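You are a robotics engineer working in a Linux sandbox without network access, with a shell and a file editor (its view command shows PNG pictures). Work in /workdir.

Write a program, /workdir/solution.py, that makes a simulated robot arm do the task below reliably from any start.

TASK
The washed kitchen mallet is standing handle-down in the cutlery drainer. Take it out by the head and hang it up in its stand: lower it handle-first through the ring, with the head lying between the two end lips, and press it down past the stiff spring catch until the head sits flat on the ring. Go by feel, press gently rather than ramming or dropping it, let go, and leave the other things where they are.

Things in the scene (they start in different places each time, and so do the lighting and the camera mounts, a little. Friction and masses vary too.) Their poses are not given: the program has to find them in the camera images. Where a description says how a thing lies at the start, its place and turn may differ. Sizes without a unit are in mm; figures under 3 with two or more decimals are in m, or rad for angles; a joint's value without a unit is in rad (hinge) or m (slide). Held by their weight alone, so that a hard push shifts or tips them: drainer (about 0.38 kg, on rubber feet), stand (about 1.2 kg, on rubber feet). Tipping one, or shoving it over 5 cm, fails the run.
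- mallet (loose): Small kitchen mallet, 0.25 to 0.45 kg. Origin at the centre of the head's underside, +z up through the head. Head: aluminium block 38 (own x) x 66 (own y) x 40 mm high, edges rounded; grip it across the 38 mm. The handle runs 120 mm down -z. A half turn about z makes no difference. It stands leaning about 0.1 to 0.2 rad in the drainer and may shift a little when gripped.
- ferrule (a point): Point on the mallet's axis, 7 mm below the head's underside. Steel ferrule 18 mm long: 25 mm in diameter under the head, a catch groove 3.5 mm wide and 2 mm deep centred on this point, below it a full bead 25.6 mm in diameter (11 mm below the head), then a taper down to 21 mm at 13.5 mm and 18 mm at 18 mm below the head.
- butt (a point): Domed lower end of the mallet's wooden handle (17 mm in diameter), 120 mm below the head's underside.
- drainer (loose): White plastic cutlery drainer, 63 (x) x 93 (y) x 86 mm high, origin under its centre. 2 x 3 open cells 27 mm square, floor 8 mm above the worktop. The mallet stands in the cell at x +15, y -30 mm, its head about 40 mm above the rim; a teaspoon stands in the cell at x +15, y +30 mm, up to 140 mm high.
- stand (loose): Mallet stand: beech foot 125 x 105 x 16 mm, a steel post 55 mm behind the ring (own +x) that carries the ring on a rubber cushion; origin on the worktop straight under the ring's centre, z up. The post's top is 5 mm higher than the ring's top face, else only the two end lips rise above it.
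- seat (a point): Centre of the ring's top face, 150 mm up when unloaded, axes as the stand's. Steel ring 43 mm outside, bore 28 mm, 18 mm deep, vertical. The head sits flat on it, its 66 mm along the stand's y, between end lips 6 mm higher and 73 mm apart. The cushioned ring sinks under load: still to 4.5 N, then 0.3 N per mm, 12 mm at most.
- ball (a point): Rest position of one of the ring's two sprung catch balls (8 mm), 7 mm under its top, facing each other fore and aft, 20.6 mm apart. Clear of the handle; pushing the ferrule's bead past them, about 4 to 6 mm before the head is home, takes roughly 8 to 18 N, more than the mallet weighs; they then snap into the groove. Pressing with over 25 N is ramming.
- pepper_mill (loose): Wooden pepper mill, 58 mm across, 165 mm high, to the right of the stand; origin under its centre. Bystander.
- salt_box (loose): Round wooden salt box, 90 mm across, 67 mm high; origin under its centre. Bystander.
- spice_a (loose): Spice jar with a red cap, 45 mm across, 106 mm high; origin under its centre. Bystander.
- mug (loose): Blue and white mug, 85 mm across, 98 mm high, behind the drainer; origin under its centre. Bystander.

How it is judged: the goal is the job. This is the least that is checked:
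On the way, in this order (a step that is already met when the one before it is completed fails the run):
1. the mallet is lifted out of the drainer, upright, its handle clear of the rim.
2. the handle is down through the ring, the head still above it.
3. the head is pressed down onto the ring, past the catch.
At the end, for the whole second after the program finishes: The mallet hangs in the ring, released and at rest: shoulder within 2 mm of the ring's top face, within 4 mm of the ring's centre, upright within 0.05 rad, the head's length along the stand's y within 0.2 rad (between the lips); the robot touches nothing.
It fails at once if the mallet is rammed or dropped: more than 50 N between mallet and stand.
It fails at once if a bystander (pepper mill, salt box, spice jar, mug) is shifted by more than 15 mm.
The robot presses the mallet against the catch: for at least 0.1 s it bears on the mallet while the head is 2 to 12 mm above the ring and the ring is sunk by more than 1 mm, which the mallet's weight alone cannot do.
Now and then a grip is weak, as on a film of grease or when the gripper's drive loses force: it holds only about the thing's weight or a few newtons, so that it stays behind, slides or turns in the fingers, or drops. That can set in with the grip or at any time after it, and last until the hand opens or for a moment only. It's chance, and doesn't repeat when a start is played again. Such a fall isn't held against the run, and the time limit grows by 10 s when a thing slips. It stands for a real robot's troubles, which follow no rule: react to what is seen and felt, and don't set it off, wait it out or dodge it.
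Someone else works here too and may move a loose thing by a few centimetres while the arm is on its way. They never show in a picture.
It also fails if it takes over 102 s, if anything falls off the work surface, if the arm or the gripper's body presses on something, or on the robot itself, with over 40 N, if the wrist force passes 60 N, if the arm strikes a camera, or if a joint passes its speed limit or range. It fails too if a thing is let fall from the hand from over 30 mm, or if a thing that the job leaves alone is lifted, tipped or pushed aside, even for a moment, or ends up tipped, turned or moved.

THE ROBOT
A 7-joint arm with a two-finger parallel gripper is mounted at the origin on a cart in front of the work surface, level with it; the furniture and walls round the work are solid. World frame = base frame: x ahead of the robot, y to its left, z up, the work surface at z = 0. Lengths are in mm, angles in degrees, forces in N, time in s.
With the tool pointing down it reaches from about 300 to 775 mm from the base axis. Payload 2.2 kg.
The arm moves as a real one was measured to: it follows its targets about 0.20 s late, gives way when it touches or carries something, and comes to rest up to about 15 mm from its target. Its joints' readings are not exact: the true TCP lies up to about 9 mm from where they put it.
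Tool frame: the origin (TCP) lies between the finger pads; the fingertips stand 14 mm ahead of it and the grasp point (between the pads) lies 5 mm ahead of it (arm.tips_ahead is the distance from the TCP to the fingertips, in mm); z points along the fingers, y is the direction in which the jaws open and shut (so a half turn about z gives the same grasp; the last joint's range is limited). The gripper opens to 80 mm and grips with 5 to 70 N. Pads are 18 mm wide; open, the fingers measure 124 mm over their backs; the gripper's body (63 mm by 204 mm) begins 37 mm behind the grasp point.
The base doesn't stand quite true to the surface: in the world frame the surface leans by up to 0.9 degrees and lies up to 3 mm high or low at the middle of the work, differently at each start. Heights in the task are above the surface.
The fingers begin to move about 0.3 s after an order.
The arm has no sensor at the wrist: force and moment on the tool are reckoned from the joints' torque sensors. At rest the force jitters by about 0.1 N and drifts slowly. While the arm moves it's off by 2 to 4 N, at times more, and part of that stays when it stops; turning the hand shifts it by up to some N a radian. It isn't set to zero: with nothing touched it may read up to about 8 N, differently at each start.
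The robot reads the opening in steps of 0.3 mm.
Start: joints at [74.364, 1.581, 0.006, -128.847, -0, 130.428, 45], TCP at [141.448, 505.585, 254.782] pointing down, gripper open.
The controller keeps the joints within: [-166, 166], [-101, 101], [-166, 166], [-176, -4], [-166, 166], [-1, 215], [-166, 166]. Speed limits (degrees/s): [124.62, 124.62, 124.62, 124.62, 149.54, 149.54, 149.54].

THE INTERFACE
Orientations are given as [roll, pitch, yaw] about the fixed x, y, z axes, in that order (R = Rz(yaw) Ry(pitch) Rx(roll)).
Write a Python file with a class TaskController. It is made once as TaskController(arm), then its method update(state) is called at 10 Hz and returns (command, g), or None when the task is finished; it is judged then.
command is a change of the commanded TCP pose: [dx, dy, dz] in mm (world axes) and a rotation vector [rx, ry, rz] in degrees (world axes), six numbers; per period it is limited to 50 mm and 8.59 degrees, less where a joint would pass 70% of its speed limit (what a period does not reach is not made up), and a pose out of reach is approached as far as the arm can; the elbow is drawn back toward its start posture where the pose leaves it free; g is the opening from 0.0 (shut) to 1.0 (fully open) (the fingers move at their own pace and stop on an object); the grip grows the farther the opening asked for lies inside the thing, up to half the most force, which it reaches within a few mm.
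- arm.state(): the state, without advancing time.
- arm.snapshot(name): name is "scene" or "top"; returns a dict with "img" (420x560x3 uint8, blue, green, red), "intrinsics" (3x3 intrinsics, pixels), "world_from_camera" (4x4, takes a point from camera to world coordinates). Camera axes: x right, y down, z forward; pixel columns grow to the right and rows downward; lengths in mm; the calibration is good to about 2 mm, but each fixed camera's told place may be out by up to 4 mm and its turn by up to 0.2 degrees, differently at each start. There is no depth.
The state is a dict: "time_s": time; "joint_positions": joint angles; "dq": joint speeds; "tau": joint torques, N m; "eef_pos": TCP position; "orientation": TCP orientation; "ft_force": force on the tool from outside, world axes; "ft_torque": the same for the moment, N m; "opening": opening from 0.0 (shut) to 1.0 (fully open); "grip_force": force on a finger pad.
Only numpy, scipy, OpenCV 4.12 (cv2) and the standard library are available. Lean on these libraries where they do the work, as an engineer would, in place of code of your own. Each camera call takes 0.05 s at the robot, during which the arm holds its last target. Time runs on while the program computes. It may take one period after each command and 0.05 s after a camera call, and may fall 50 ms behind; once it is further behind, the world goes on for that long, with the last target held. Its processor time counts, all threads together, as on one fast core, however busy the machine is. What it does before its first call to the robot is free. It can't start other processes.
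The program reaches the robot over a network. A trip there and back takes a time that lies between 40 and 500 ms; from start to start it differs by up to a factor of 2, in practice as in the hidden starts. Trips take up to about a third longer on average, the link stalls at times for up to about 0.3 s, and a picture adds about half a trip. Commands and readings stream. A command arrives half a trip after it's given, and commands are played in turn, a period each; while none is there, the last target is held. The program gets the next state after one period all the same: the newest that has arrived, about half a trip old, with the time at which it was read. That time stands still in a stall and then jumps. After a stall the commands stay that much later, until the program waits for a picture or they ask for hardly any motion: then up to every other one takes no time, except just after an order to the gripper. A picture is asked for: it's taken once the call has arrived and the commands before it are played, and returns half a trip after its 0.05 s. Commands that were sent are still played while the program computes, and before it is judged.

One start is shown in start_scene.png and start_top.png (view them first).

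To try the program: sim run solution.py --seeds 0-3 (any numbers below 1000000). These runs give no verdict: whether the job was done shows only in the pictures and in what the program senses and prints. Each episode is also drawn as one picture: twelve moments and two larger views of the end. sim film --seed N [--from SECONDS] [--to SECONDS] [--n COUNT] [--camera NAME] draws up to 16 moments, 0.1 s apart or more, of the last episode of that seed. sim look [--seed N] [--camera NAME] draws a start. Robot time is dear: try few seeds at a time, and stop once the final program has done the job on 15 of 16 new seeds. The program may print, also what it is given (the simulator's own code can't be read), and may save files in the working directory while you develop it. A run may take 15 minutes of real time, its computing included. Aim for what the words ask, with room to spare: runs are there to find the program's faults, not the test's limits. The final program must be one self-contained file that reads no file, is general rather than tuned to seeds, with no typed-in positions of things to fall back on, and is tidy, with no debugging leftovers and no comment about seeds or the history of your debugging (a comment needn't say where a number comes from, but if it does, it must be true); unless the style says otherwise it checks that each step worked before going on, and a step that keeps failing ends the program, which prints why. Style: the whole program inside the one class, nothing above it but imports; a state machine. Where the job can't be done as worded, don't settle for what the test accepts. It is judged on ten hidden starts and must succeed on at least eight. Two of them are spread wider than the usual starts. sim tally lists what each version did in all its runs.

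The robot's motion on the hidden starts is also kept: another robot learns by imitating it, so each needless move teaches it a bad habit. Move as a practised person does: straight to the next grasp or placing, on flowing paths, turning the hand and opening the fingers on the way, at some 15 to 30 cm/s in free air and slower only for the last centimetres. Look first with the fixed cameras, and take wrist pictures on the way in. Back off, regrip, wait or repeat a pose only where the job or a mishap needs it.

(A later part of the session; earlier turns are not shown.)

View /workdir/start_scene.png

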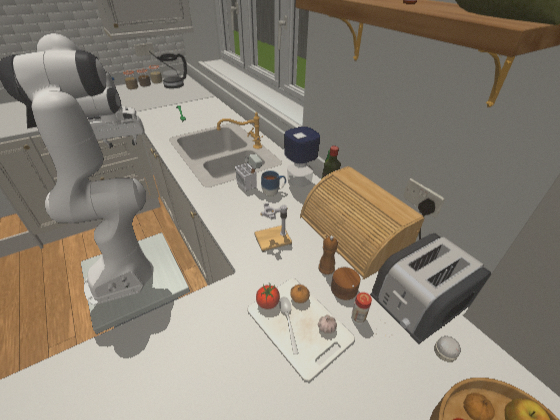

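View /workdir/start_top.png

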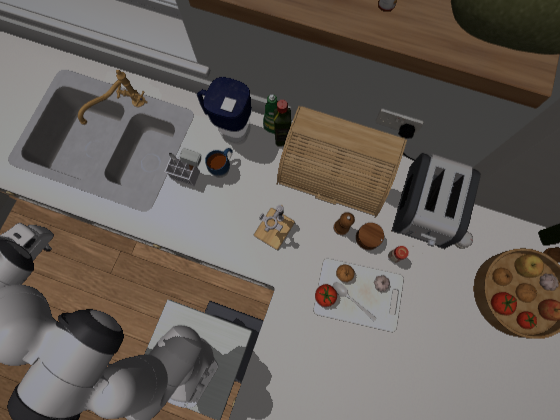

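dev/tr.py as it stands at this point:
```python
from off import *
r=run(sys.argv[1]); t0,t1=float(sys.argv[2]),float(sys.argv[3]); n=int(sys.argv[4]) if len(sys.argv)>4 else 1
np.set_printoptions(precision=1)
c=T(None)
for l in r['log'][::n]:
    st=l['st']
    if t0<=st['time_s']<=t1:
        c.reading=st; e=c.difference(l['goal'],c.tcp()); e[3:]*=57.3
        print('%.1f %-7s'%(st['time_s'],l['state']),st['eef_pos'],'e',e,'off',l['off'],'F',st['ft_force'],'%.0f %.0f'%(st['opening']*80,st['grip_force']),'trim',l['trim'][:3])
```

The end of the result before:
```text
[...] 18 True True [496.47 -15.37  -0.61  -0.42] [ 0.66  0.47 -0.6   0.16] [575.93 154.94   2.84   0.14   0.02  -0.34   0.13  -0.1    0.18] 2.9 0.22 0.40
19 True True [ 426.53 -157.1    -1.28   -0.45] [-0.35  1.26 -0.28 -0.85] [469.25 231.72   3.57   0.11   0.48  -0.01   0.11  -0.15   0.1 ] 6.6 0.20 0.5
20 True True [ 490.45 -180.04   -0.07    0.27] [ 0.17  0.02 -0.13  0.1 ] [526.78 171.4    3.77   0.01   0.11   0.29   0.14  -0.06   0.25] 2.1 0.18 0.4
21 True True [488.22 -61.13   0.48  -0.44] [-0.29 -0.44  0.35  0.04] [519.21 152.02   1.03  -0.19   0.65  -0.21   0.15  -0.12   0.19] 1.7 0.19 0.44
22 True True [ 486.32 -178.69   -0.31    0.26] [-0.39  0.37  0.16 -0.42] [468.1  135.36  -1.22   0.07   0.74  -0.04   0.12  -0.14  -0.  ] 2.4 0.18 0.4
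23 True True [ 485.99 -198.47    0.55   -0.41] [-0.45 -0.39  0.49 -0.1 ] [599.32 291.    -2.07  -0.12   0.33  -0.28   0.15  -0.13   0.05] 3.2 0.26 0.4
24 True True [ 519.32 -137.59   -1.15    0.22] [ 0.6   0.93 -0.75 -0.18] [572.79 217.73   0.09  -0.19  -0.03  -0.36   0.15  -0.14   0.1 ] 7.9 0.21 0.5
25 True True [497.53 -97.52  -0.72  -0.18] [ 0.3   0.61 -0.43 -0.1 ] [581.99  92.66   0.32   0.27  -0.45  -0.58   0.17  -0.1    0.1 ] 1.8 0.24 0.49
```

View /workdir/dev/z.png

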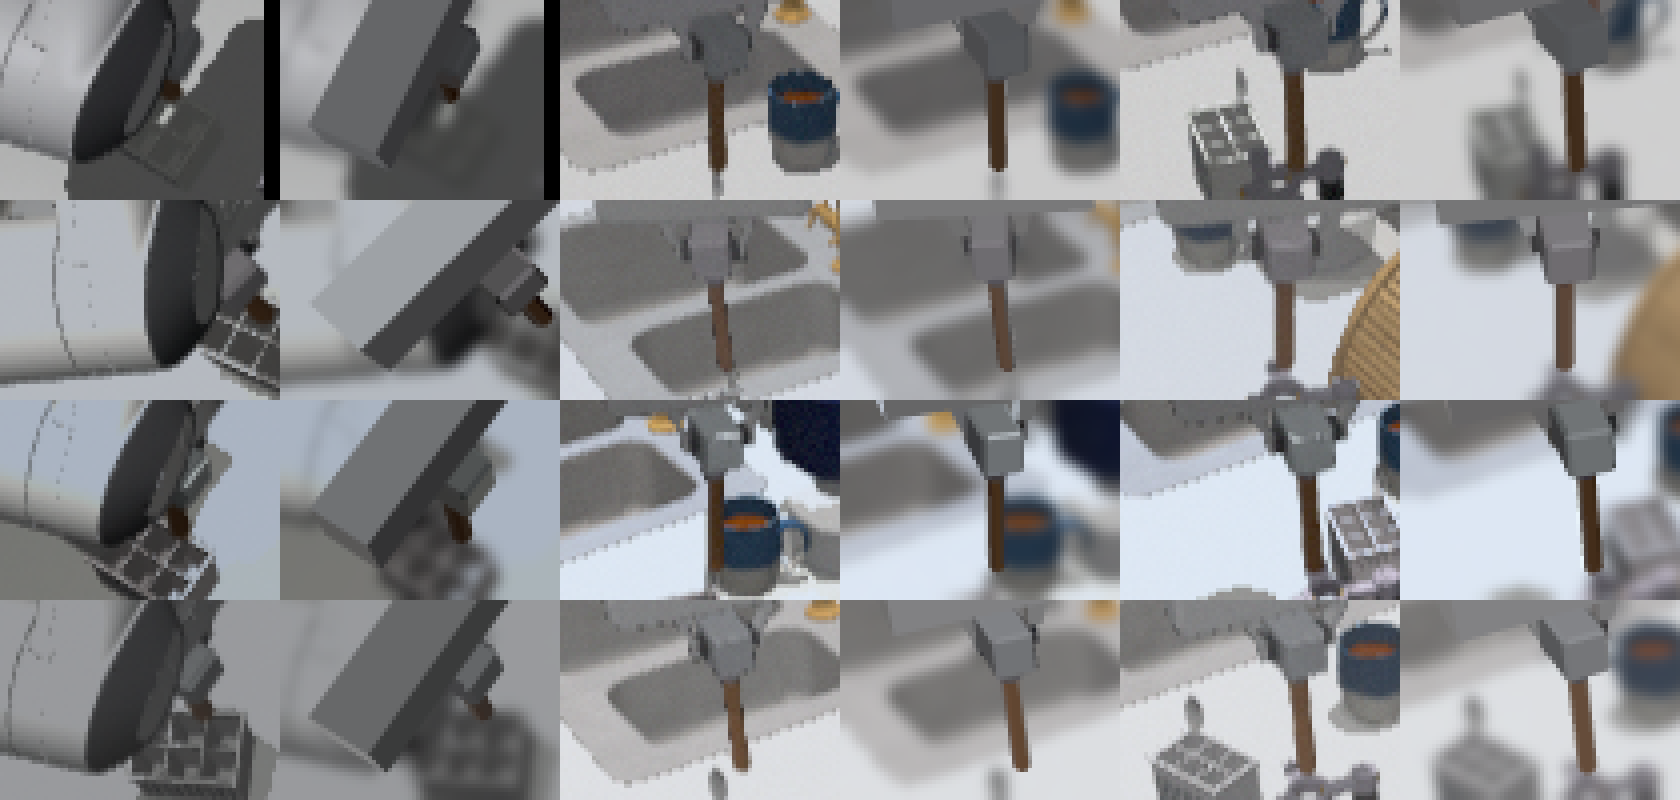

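```bash
cd /workdir/dev; python3 tr.py 4 16.2 23.6 2 | cut -c1-150; echo; python3 tr.py 5 17.2 23 2| cut -c1-150; echo;  python3 tr.py 6 16.2 21.5 2| cut -c1-150
```

```text
16.3 press   [ 547.2 -178.7  192.9] e [  0.8  -0.6 -14.2   0.3   0.   -0.1] off [  -0.8   -0.1 -101.2] F [-5.  -2.3 -5. ] 38 35 trim [ 1.3 -0.5  9. ]
16.5 press   [ 547.4 -179.3  191.5] e [  0.6   0.  -17.5   0.3   0.2  -0.1] off [  -0.    -0.8 -102.6] F [-4.2 -1.8 -1.8] 38 35 trim [ 1.3 -0.5  9. ]
16.7 press   [ 548.  -180.3  189.8] e [ -0.    1.  -20.2   0.3   0.5  -0. ] off [   1.3   -1.9 -104.3] F [-3.3 -2.3 -0.7] 38 35 trim [ 1.3 -0.5  9. ]
16.9 press   [ 549.3 -180.6  185. ] e [ -1.3   1.3 -19.8   0.4   0.8  -0.1] off [   3.3   -2.4 -109.1] F [-4.  -2.9 -0.2] 38 35 trim [ 1.3 -0.5  9. ]
17.1 press   [ 549.2 -180.7  183. ] e [ -1.2   1.5 -21.7   0.4   0.8  -0. ] off [   3.3   -2.4 -111. ] F [-4.8 -1.7  1.3] 38 35 trim [ 1.3 -0.5  9. ]
17.3 press   [ 549.1 -180.7  180.3] e [ -1.1   1.5 -22.6   0.4   0.9  -0. ] off [   3.5   -2.4 -113.7] F [-4.6 -2.   2.1] 38 35 trim [ 1.3 -0.5  9. ]
17.5 press   [ 549.1 -180.8  177.5] e [ -1.1   1.5 -23.3   0.3   0.9  -0. ] off [   3.6   -2.4 -116.5] F [-2.7 -1.3  2.7] 38 35 trim [ 1.3 -0.5  9. ]
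17.7 press   [ 549.1 -180.8  174.9] e [ -1.1   1.5 -23.9   0.3   1.    0. ] off [   3.7   -2.4 -119.2] F [-2.9 -0.6  3.6] 38 35 trim [ 1.3 -0.5  9. ]
17.9 press   [ 549.1 -180.9  173.1] e [ -1.1   1.7 -25.    0.3   1.1   0. ] off [   3.8   -2.5 -121. ] F [-3.8 -0.4  5.5] 38 35 trim [ 1.3 -0.5  9. ]
18.1 press   [ 548.8 -181.   172.5] e [ -0.8   1.7 -27.2   0.3   1.1   0.1] off [   3.8   -2.5 -121.5] F [-4.  -1.   4.7] 38 35 trim [ 1.3 -0.5  9. ]
18.3 press   [ 548.6 -180.8  167.4] e [ -0.6   1.5 -24.9   0.3   1.1   0.1] off [   3.4   -2.2 -126.7] F [-3.  -2.4  5.8] 38 35 trim [ 1.3 -0.5  9. ]
18.5 press   [ 548.7 -180.8  167.3] e [ -0.7   1.5 -26.5   0.2   1.1   0.1] off [   3.6   -2.2 -126.8] F [-4.9 -1.9  8.9] 38 35 trim [ 1.3 -0.5  9. ]
18.7 press   [ 548.7 -180.8  167.2] e [ -0.7   1.5 -28.2   0.2   1.1   0.1] off [   3.6   -2.  -126.8] F [-5.  -2.   9.5] 38 35 trim [ 1.3 -0.5  9. ]
18.9 press   [ 548.7 -180.8  167.2] e [ -0.7   1.6 -29.5   0.2   1.1   0.1] off [   3.6   -2.  -126.9] F [-5.6 -2.  11.2] 38 35 trim [ 1.3 -0.5  9. ]
19.1 press   [ 548.7 -180.8  167.2] e [ -1.    1.6 -30.4   0.1   1.1   0.1] off [   3.7   -1.9 -126.9] F [-6.2 -1.9 12.6] 38 35 trim [ 1.3 -0.5  9. ]
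19.3 press   [ 548.7 -180.8  167.1] e [ -1.3   1.6 -31.    0.1   1.2   0.1] off [   3.8   -1.8 -126.9] F [-6.7 -1.5 13.7] 38 35 trim [ 1.3 -0.5  9. ]
19.5 press   [ 548.7 -180.8  167.1] e [ -1.7   1.6 -31.3   0.1   1.2   0.1] off [   3.8   -1.8 -127. ] F [-6.9 -1.5 14.7] 38 35 trim [ 1.3 -0.5  9. ]
19.7 release [ 548.7 -180.9  167.1] e [ -1.9   1.6 -31.2   0.1   1.2   0.1] off [   3.9   -1.8 -127. ] F [-7.3 -1.2 15.6] 38 35 trim [ 1.3 -0.5  9. ]
19.9 release [ 548.7 -180.9  167.1] e [ -1.9   1.6 -26.4   0.    1.2   0.1] off [   3.9   -1.7 -127. ] F [-7.8 -0.8 16.3] 38 35 trim [ 1.3 -0.5  9. ]
20.1 release [ 548.7 -180.9  167.1] e [ -1.9   1.6 -14.5   0.    1.2   0.2] off [   4.    -1.7 -127. ] F [-7.9 -0.8 16.4] 38 35 trim [ 1.3 -0.5  9. ]
20.3 release [ 548.8 -180.9  167.3] e [-1.9  1.7 -1.5  0.   1.3  0.2] off [   4.1   -1.7 -126.8] F [-6.5 -1.3 10.4] 38 35 trim [ 1.3 -0.5  9. ]
20.5 release [ 548.8 -181.   167.5] e [-1.9  1.7  6.9  0.   1.3  0.2] off [   4.1   -1.7 -126.5] F [-4.2 -1.6  4.1] 38 35 trim [ 1.3 -0.5  9. ]
20.7 release [ 548.8 -181.   171.8] e [-2.   1.7  4.2  0.   1.4  0.2] off [   4.4   -1.8 -122.2] F [-4.8 -1.2  0.7] 38 35 trim [ 1.3 -0.5  9. ]
21.3 release [ 548.6 -180.7  181.3] e [-1.8  1.5 -5.2 -0.   1.3  0.1] off [   4.2   -1.4 -112.8] F [-4.4 -1.1 -7.8] 38 35 trim [ 1.3 -0.5  9. ]
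21.5 release [ 548.6 -180.7  181.3] e [-1.8  1.5 -5.2 -0.   1.3  0.1] off [   4.1   -1.4 -112.8] F [-4.4 -1.1 -7.9] 38 35 trim [ 1.3 -0.5  9. ]
21.7 release [ 548.6 -180.7  181.3] e [-1.8  1.5 -5.2 -0.   1.3  0.1] off [   4.1   -1.4 -112.8] F [-4.4 -1.  -7.7] 38 35 trim [ 1.3 -0.5  9. ]
21.9 release [ 550.5 -180.3  186.4] e [-3.6  1.  -9.8 -0.   1.6  0. ] off [   6.6   -1.  -107.7] F [-5.3 -0.6 -1.3] 52 0 trim [ 0.8 -0.4  7.6]
22.1 release [ 551.  -179.8  190.5] e [-4.   0.3 -0.7  0.   1.4 -0. ] off [   7.6   -0.6 -103.5] F [-4.1  0.8 -1.2] 63 0 trim [-0.3 -0.3  4.1]
22.3 release [ 550.8 -179.8  190.8] e [-3.4 -0.3 28.1  0.   0.7 -0. ] off [   7.2   -0.5 -103.3] F [-4.1  0.9 -1.3] 64 0 trim [-1.2 -0.2  3.5]
22.5 release [ 550.6 -179.8  190.8] e [-2.9 -0.8 50.9 -0.   0.1 -0.1] off [   6.8   -0.4 -103.2] F [-4.2  1.1 -1.7] 64 0 trim [-1.6 -0.2  3.5]
22.7 release [ 551.6 -181.2  202.2] e [-3.9  0.5 44.1 -0.  -0.  -0. ] off [  7.7  -1.8 -91.9] F [-3.9  0.1 -2.5] 64 0 trim [-1.9 -0.1  3.5]
22.9 confirm [ 552.7 -183.9  232.7] e [-5.   3.2 13.6  0.   0.5  0.2] off [ 10.2  -4.7 -61.3] F [-4.1 -1.  -1.5] 64 0 trim [-2.8  0.4  3.6]
23.1 confirm [ 551.1 -184.4  252.5] e [-3.4  3.7 -6.2  0.1  1.   0.2] off [  9.9  -5.4 -41.5] F [-6.4  0.  -0. ] 64 0 trim [-3.8  1.4  2.8]

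17.3 press   [ 442.2 -103.6  201.5] e [  1.   -1.3 -14.5  -0.1  -0.5  -0.1] off [ -2.2   1.7 -98.1] F [ 2.4 -3.6 -4.6] 38 35 trim [ 2.3 -1.7  7. ]
17.4 press   [ 441.9 -104.4  198.4] e [  1.3  -0.4 -16.4  -0.1  -0.4  -0. ] off [  -2.4    0.7 -101.2] F [ 1.9 -4.5 -4.7] 38 35 trim [ 2.3 -1.7  7. ]
17.7 press   [ 441.9 -105.6  195.7] e [  1.2   0.8 -18.5  -0.   -0.2   0. ] off [  -1.9   -0.8 -103.9] F [ 1.8 -4.9 -3.3] 38 35 trim [ 2.3 -1.7  7. ]
17.8 press   [ 442.4 -106.7  194.1] e [  0.7   1.8 -21.8   0.1  -0.    0.1] off [  -0.8   -2.1 -105.5] F [ 1.7 -5.2 -4.6] 38 35 trim [ 2.3 -1.7  7. ]
18.1 press   [ 443.5 -106.6  189.1] e [ -0.4   1.8 -21.6   0.1   0.2   0.1] off [   0.8   -2.1 -110.5] F [ 2.1 -6.1 -1.2] 38 35 trim [ 2.3 -1.7  7. ]
18.3 press   [ 443.4 -106.7  186.8] e [ -0.3   1.8 -23.3   0.1   0.3   0.1] off [   1.    -2.2 -112.8] F [ 1.3 -6.1  0.7] 38 35 trim [ 2.3 -1.7  7. ]
18.5 press   [ 443.4 -106.7  183.3] e [ -0.2   1.8 -23.6   0.2   0.4   0.1] off [   1.2   -2.2 -116.2] F [ 1.1 -5.2  1.8] 38 35 trim [ 2.3 -1.7  7. ]
18.7 press   [ 443.3 -106.7  179.9] e [ -0.2   1.8 -23.4   0.2   0.4   0.1] off [   1.3   -2.2 -119.7] F [-0.3 -5.4  3.9] 38 35 trim [ 2.3 -1.7  7. ]
18.9 press   [ 443.4 -106.9  177.5] e [ -0.4   2.  -23.8   0.2   0.5   0.1] off [   1.6   -2.5 -122.1] F [-0.6 -5.5  6.5] 38 35 trim [ 2.3 -1.7  7. ]
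19.1 press   [ 443.4 -107.   177. ] e [ -0.6   2.1 -25.5   0.2   0.7   0.1] off [   2.    -2.6 -122.6] F [-0.7 -5.7  6.7] 38 35 trim [ 2.3 -1.7  7. ]
19.2 press   [ 443.  -107.   172.4] e [ -0.4   2.2 -22.9   0.2   0.6   0.1] off [   1.4   -2.6 -127.2] F [-0.2 -4.4  4.5] 38 35 trim [ 2.3 -1.7  7. ]
19.5 press   [ 443.2 -107.   171.1] e [ -1.1   2.2 -22.4   0.2   0.6   0.1] off [   1.7   -2.6 -128.5] F [-1.6 -4.7 10. ] 38 35 trim [ 2.3 -1.7  7. ]
19.7 press   [ 443.2 -107.   171.1] e [ -1.5   2.2 -23.7   0.2   0.7   0. ] off [   1.7   -2.6 -128.5] F [-1.7 -4.6 11.3] 38 35 trim [ 2.3 -1.7  7. ]
19.9 press   [ 443.2 -107.   171. ] e [ -2.1   2.2 -24.3   0.2   0.7   0. ] off [   1.7   -2.6 -128.6] F [-2.6 -4.3 13.6] 38 35 trim [ 2.3 -1.7  7. ]
20.1 press   [ 443.2 -107.   171. ] e [ -2.9   2.2 -24.5   0.2   0.7   0.1] off [   1.8   -2.6 -128.6] F [-3.4 -4.1 15.7] 38 35 trim [ 2.3 -1.7  7. ]
20.3 release [ 443.2 -107.   171. ] e [ -2.9   2.2 -22.8   0.2   0.7   0.1] off [   2.    -2.6 -128.6] F [-3.3 -4.  16.3] 38 35 trim [ 2.3 -1.7  7. ]
20.5 release [ 443.3 -107.   171. ] e [ -3.    2.3 -14.    0.2   0.8   0.1] off [   2.1   -2.7 -128.6] F [-3.7 -3.8 17.2] 38 35 trim [ 2.3 -1.7  7. ]
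20.7 release [ 443.2 -107.1  171. ] e [-2.9  2.3 -1.6  0.2  0.9  0.1] off [   2.3   -2.7 -128.6] F [-3.  -4.  15.9] 38 35 trim [ 2.3 -1.7  7. ]
20.9 release [ 443.2 -107.   171.1] e [-2.9  2.3  7.1  0.2  0.9  0.1] off [   2.3   -2.7 -128.4] F [-1.3 -4.5 10.8] 38 35 trim [ 2.3 -1.7  7. ]
21.1 release [ 443.2 -107.   171.7] e [-2.9  2.3  8.3  0.2  0.9  0.1] off [   2.3   -2.7 -127.9] F [ 1.8 -5.2  4. ] 38 35 trim [ 2.3 -1.7  7. ]
21.7 release [ 442.9 -106.9  184.5] e [-2.6  2.1 -4.6  0.1  0.8  0.1] off [   1.7   -2.1 -115. ] F [ 4.  -4.4 -6.6] 38 35 trim [ 2.3 -1.7  7. ]
21.9 release [ 442.9 -106.9  184.5] e [-2.6  2.1 -4.6  0.1  0.8  0.1] off [   1.7   -2.1 -115. ] F [ 4.  -4.4 -6.5] 38 35 trim [ 2.3 -1.7  7. ]
22.2 release [ 442.9 -106.9  184.6] e [-2.6  2.1 -4.6  0.1  0.8  0.1] off [   1.7   -2.2 -115. ] F [ 4.  -4.4 -6.6] 38 35 trim [ 2.3 -1.7  7. ]
22.4 release [ 444.2 -107.1  187.8] e [-3.9  2.3 -7.4  0.1  1.   0. ] off [   3.6   -2.5 -111.7] F [ 1.9 -4.2  0.7] 50 0 trim [ 1.8 -1.4  6. ]
22.5 release [ 444.8 -107.2  191.1] e [-4.5  1.9  2.3  0.1  1.   0. ] off [   4.7   -2.7 -108.4] F [ 0.7 -4.5 -0.1] 63 0 trim [ 0.6 -0.7  3.3]
22.7 release [ 444.8 -107.2  191.4] e [-4.5  0.7 29.7  0.1  0.6  0. ] off [   4.7   -2.7 -108.1] F [ 0.6 -4.5 -0.3] 64 0 trim [-0.4 -0.3  2.8]
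23.0 release [ 444.5 -106.8  191.3] e [-4.3 -0.6 51.8  0.   0.2 -0. ] off [   4.1   -2.1 -108.2] F [ 0.5 -4.5 -0.6] 64 0 trim [-0.9 -0.1  2.8]

16.2 press   [475.8 -88.1 196.9] e [  1.4  -1.1 -12.9   0.    0.1  -0.1] off [  -1.1    1.1 -110.1] F [-2.4  5.  -0.4] 38 35 trim [ 4.5 -0.1  2. ]
16.4 press   [476.1 -87.3 193.8] e [  1.1  -1.9 -14.8   0.    0.3  -0.1] off [  -0.4    1.9 -113.2] F [-1.4  4.4 -0.7] 38 35 trim [ 4.5 -0.1  2. ]
16.6 press   [476.7 -87.9 192.2] e [  0.5  -1.4 -17.4   0.    0.4  -0.1] off [   0.6    1.3 -114.8] F [-2.9  5.4  3.1] 38 35 trim [ 4.5 -0.1  2. ]
16.8 press   [476.5 -87.8 190.5] e [  0.7  -1.4 -19.7   0.1   0.6  -0.1] off [   1.     1.3 -116.6] F [-2.7  4.1  3.9] 38 35 trim [ 4.5 -0.1  2. ]
17.0 press   [476.5 -87.8 186.7] e [  0.7  -1.5 -19.7   0.1   0.7  -0.1] off [   1.2    1.3 -120.3] F [-3.   4.3  4.3] 38 35 trim [ 4.5 -0.1  2. ]
17.2 press   [476.5 -87.8 183.5] e [  0.7  -1.4 -20.2   0.1   0.8  -0.1] off [   1.4    1.3 -123.5] F [-3.9  5.5  5.4] 38 35 trim [ 4.5 -0.1  2. ]
17.4 press   [476.5 -87.8 180.5] e [  0.7  -1.5 -20.6   0.1   0.8  -0.1] off [   1.5    1.3 -126.5] F [-4.1  6.1  6.6] 38 35 trim [ 4.5 -0.1  2. ]
17.6 press   [476.9 -87.3 178.3] e [  0.3  -1.9 -21.9   0.1   1.   -0.1] off [   2.2    1.8 -128.7] F [-3.2  7.4  3. ] 38 35 trim [ 4.5 -0.1  2. ]
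17.8 press   [476.6 -86.9 173.6] e [  0.6  -2.3 -20.9   0.1   0.9  -0.2] off [   1.7    2.2 -133.4] F [-3.8  5.6  5.4] 38 35 trim [ 4.5 -0.1  2. ]
18.0 press   [476.7 -86.9 173.1] e [  0.1  -2.3 -22.4   0.1   0.9  -0.2] off [   1.8    2.2 -133.9] F [-5.9  6.3 11. ] 38 35 trim [ 4.5 -0.1  2. ]
18.2 press   [476.7 -86.9 173.1] e [ -0.4  -2.3 -24.2   0.1   0.9  -0.2] off [   1.8    2.2 -134. ] F [-6.4  6.3 12.6] 38 35 trim [ 4.5 -0.1  2. ]
18.4 press   [476.7 -86.9 173. ] e [ -1.3  -2.3 -24.8   0.1   0.9  -0.2] off [   1.9    2.2 -134.1] F [-8.   6.5 17.1] 38 35 trim [ 4.5 -0.1  2. ]
18.6 press   [476.7 -86.9 172.9] e [ -2.4  -2.3 -24.7   0.1   0.9  -0.2] off [   2.     2.2 -134.1] F [-9.2  6.7 19.6] 38 35 trim [ 4.5 -0.1  2. ]
18.8 release [476.7 -87.  172.9] e [ -2.3  -2.2 -23.    0.    1.   -0.2] off [   2.1    2.2 -134.2] F [-9.6  6.7 20.9] 38 35 trim [ 4.5 -0.1  2. ]
19.0 release [476.6 -87.  172.9] e [ -2.3  -2.2 -14.2   0.    1.1  -0.2] off [   2.3    2.2 -134.1] F [-9.2  6.7 20.8] 38 35 trim [ 4.5 -0.1  2. ]
19.2 release [476.5 -87.  173. ] e [-2.2 -2.2 -1.7  0.1  1.3 -0.2] off [   2.7    2.1 -134. ] F [-7.9  7.4 19.1] 38 35 trim [ 4.5 -0.1  2. ]
19.4 release [476.5 -87.  173.1] e [-2.1 -2.2  7.   0.1  1.3 -0.2] off [   2.8    2.1 -133.9] F [-6.6  7.2 15.4] 38 35 trim [ 4.5 -0.1  2. ]
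19.6 release [476.5 -87.  173.3] e [-2.1 -2.2  8.6  0.1  1.4 -0.2] off [   2.8    2.1 -133.7] F [-4.1  6.9  9. ] 38 35 trim [ 4.5 -0.1  2. ]
20.5 release [476.5 -87.3 186.2] e [-2.1 -1.9 -4.3 -0.   1.3 -0.1] off [   2.7    2.  -120.9] F [-2.7  7.5 -3.7] 38 35 trim [ 4.5 -0.1  2. ]
20.7 release [476.5 -87.3 186.2] e [-2.1 -1.9 -4.3 -0.   1.3 -0.1] off [   2.8    2.  -120.8] F [-2.6  7.5 -3.7] 38 35 trim [ 4.5 -0.1  2. ]
20.9 release [476.5 -87.3 186.2] e [-2.1 -1.9 -4.3 -0.   1.3 -0.1] off [   2.8    2.  -120.8] F [-2.6  7.5 -3.7] 38 35 trim [ 4.5 -0.1  2. ]
21.1 release [478.3 -88.2 187.9] e [-4.  -1.  -5.5  0.   1.6 -0.1] off [   5.3    1.  -119.1] F [-2.3  5.4 -0.1] 46 0 trim [ 4.  -0.2  1.2]
21.3 release [480.4 -89.5 189.9] e [-5.8  0.4  5.2  0.1  1.5  0. ] off [   8.1   -0.5 -117.1] F [-1.4  5.   0.4] 63 0 trim [ 2.5 -0.1 -0.8]
21.5 release [480.4 -89.4 189.9] e [-5.2  0.5 32.   0.1  0.9  0.1] off [   8.2   -0.4 -117.1] F [-1.9  5.   0.7] 64 0 trim [ 1.1 -0.1 -1.1]
```

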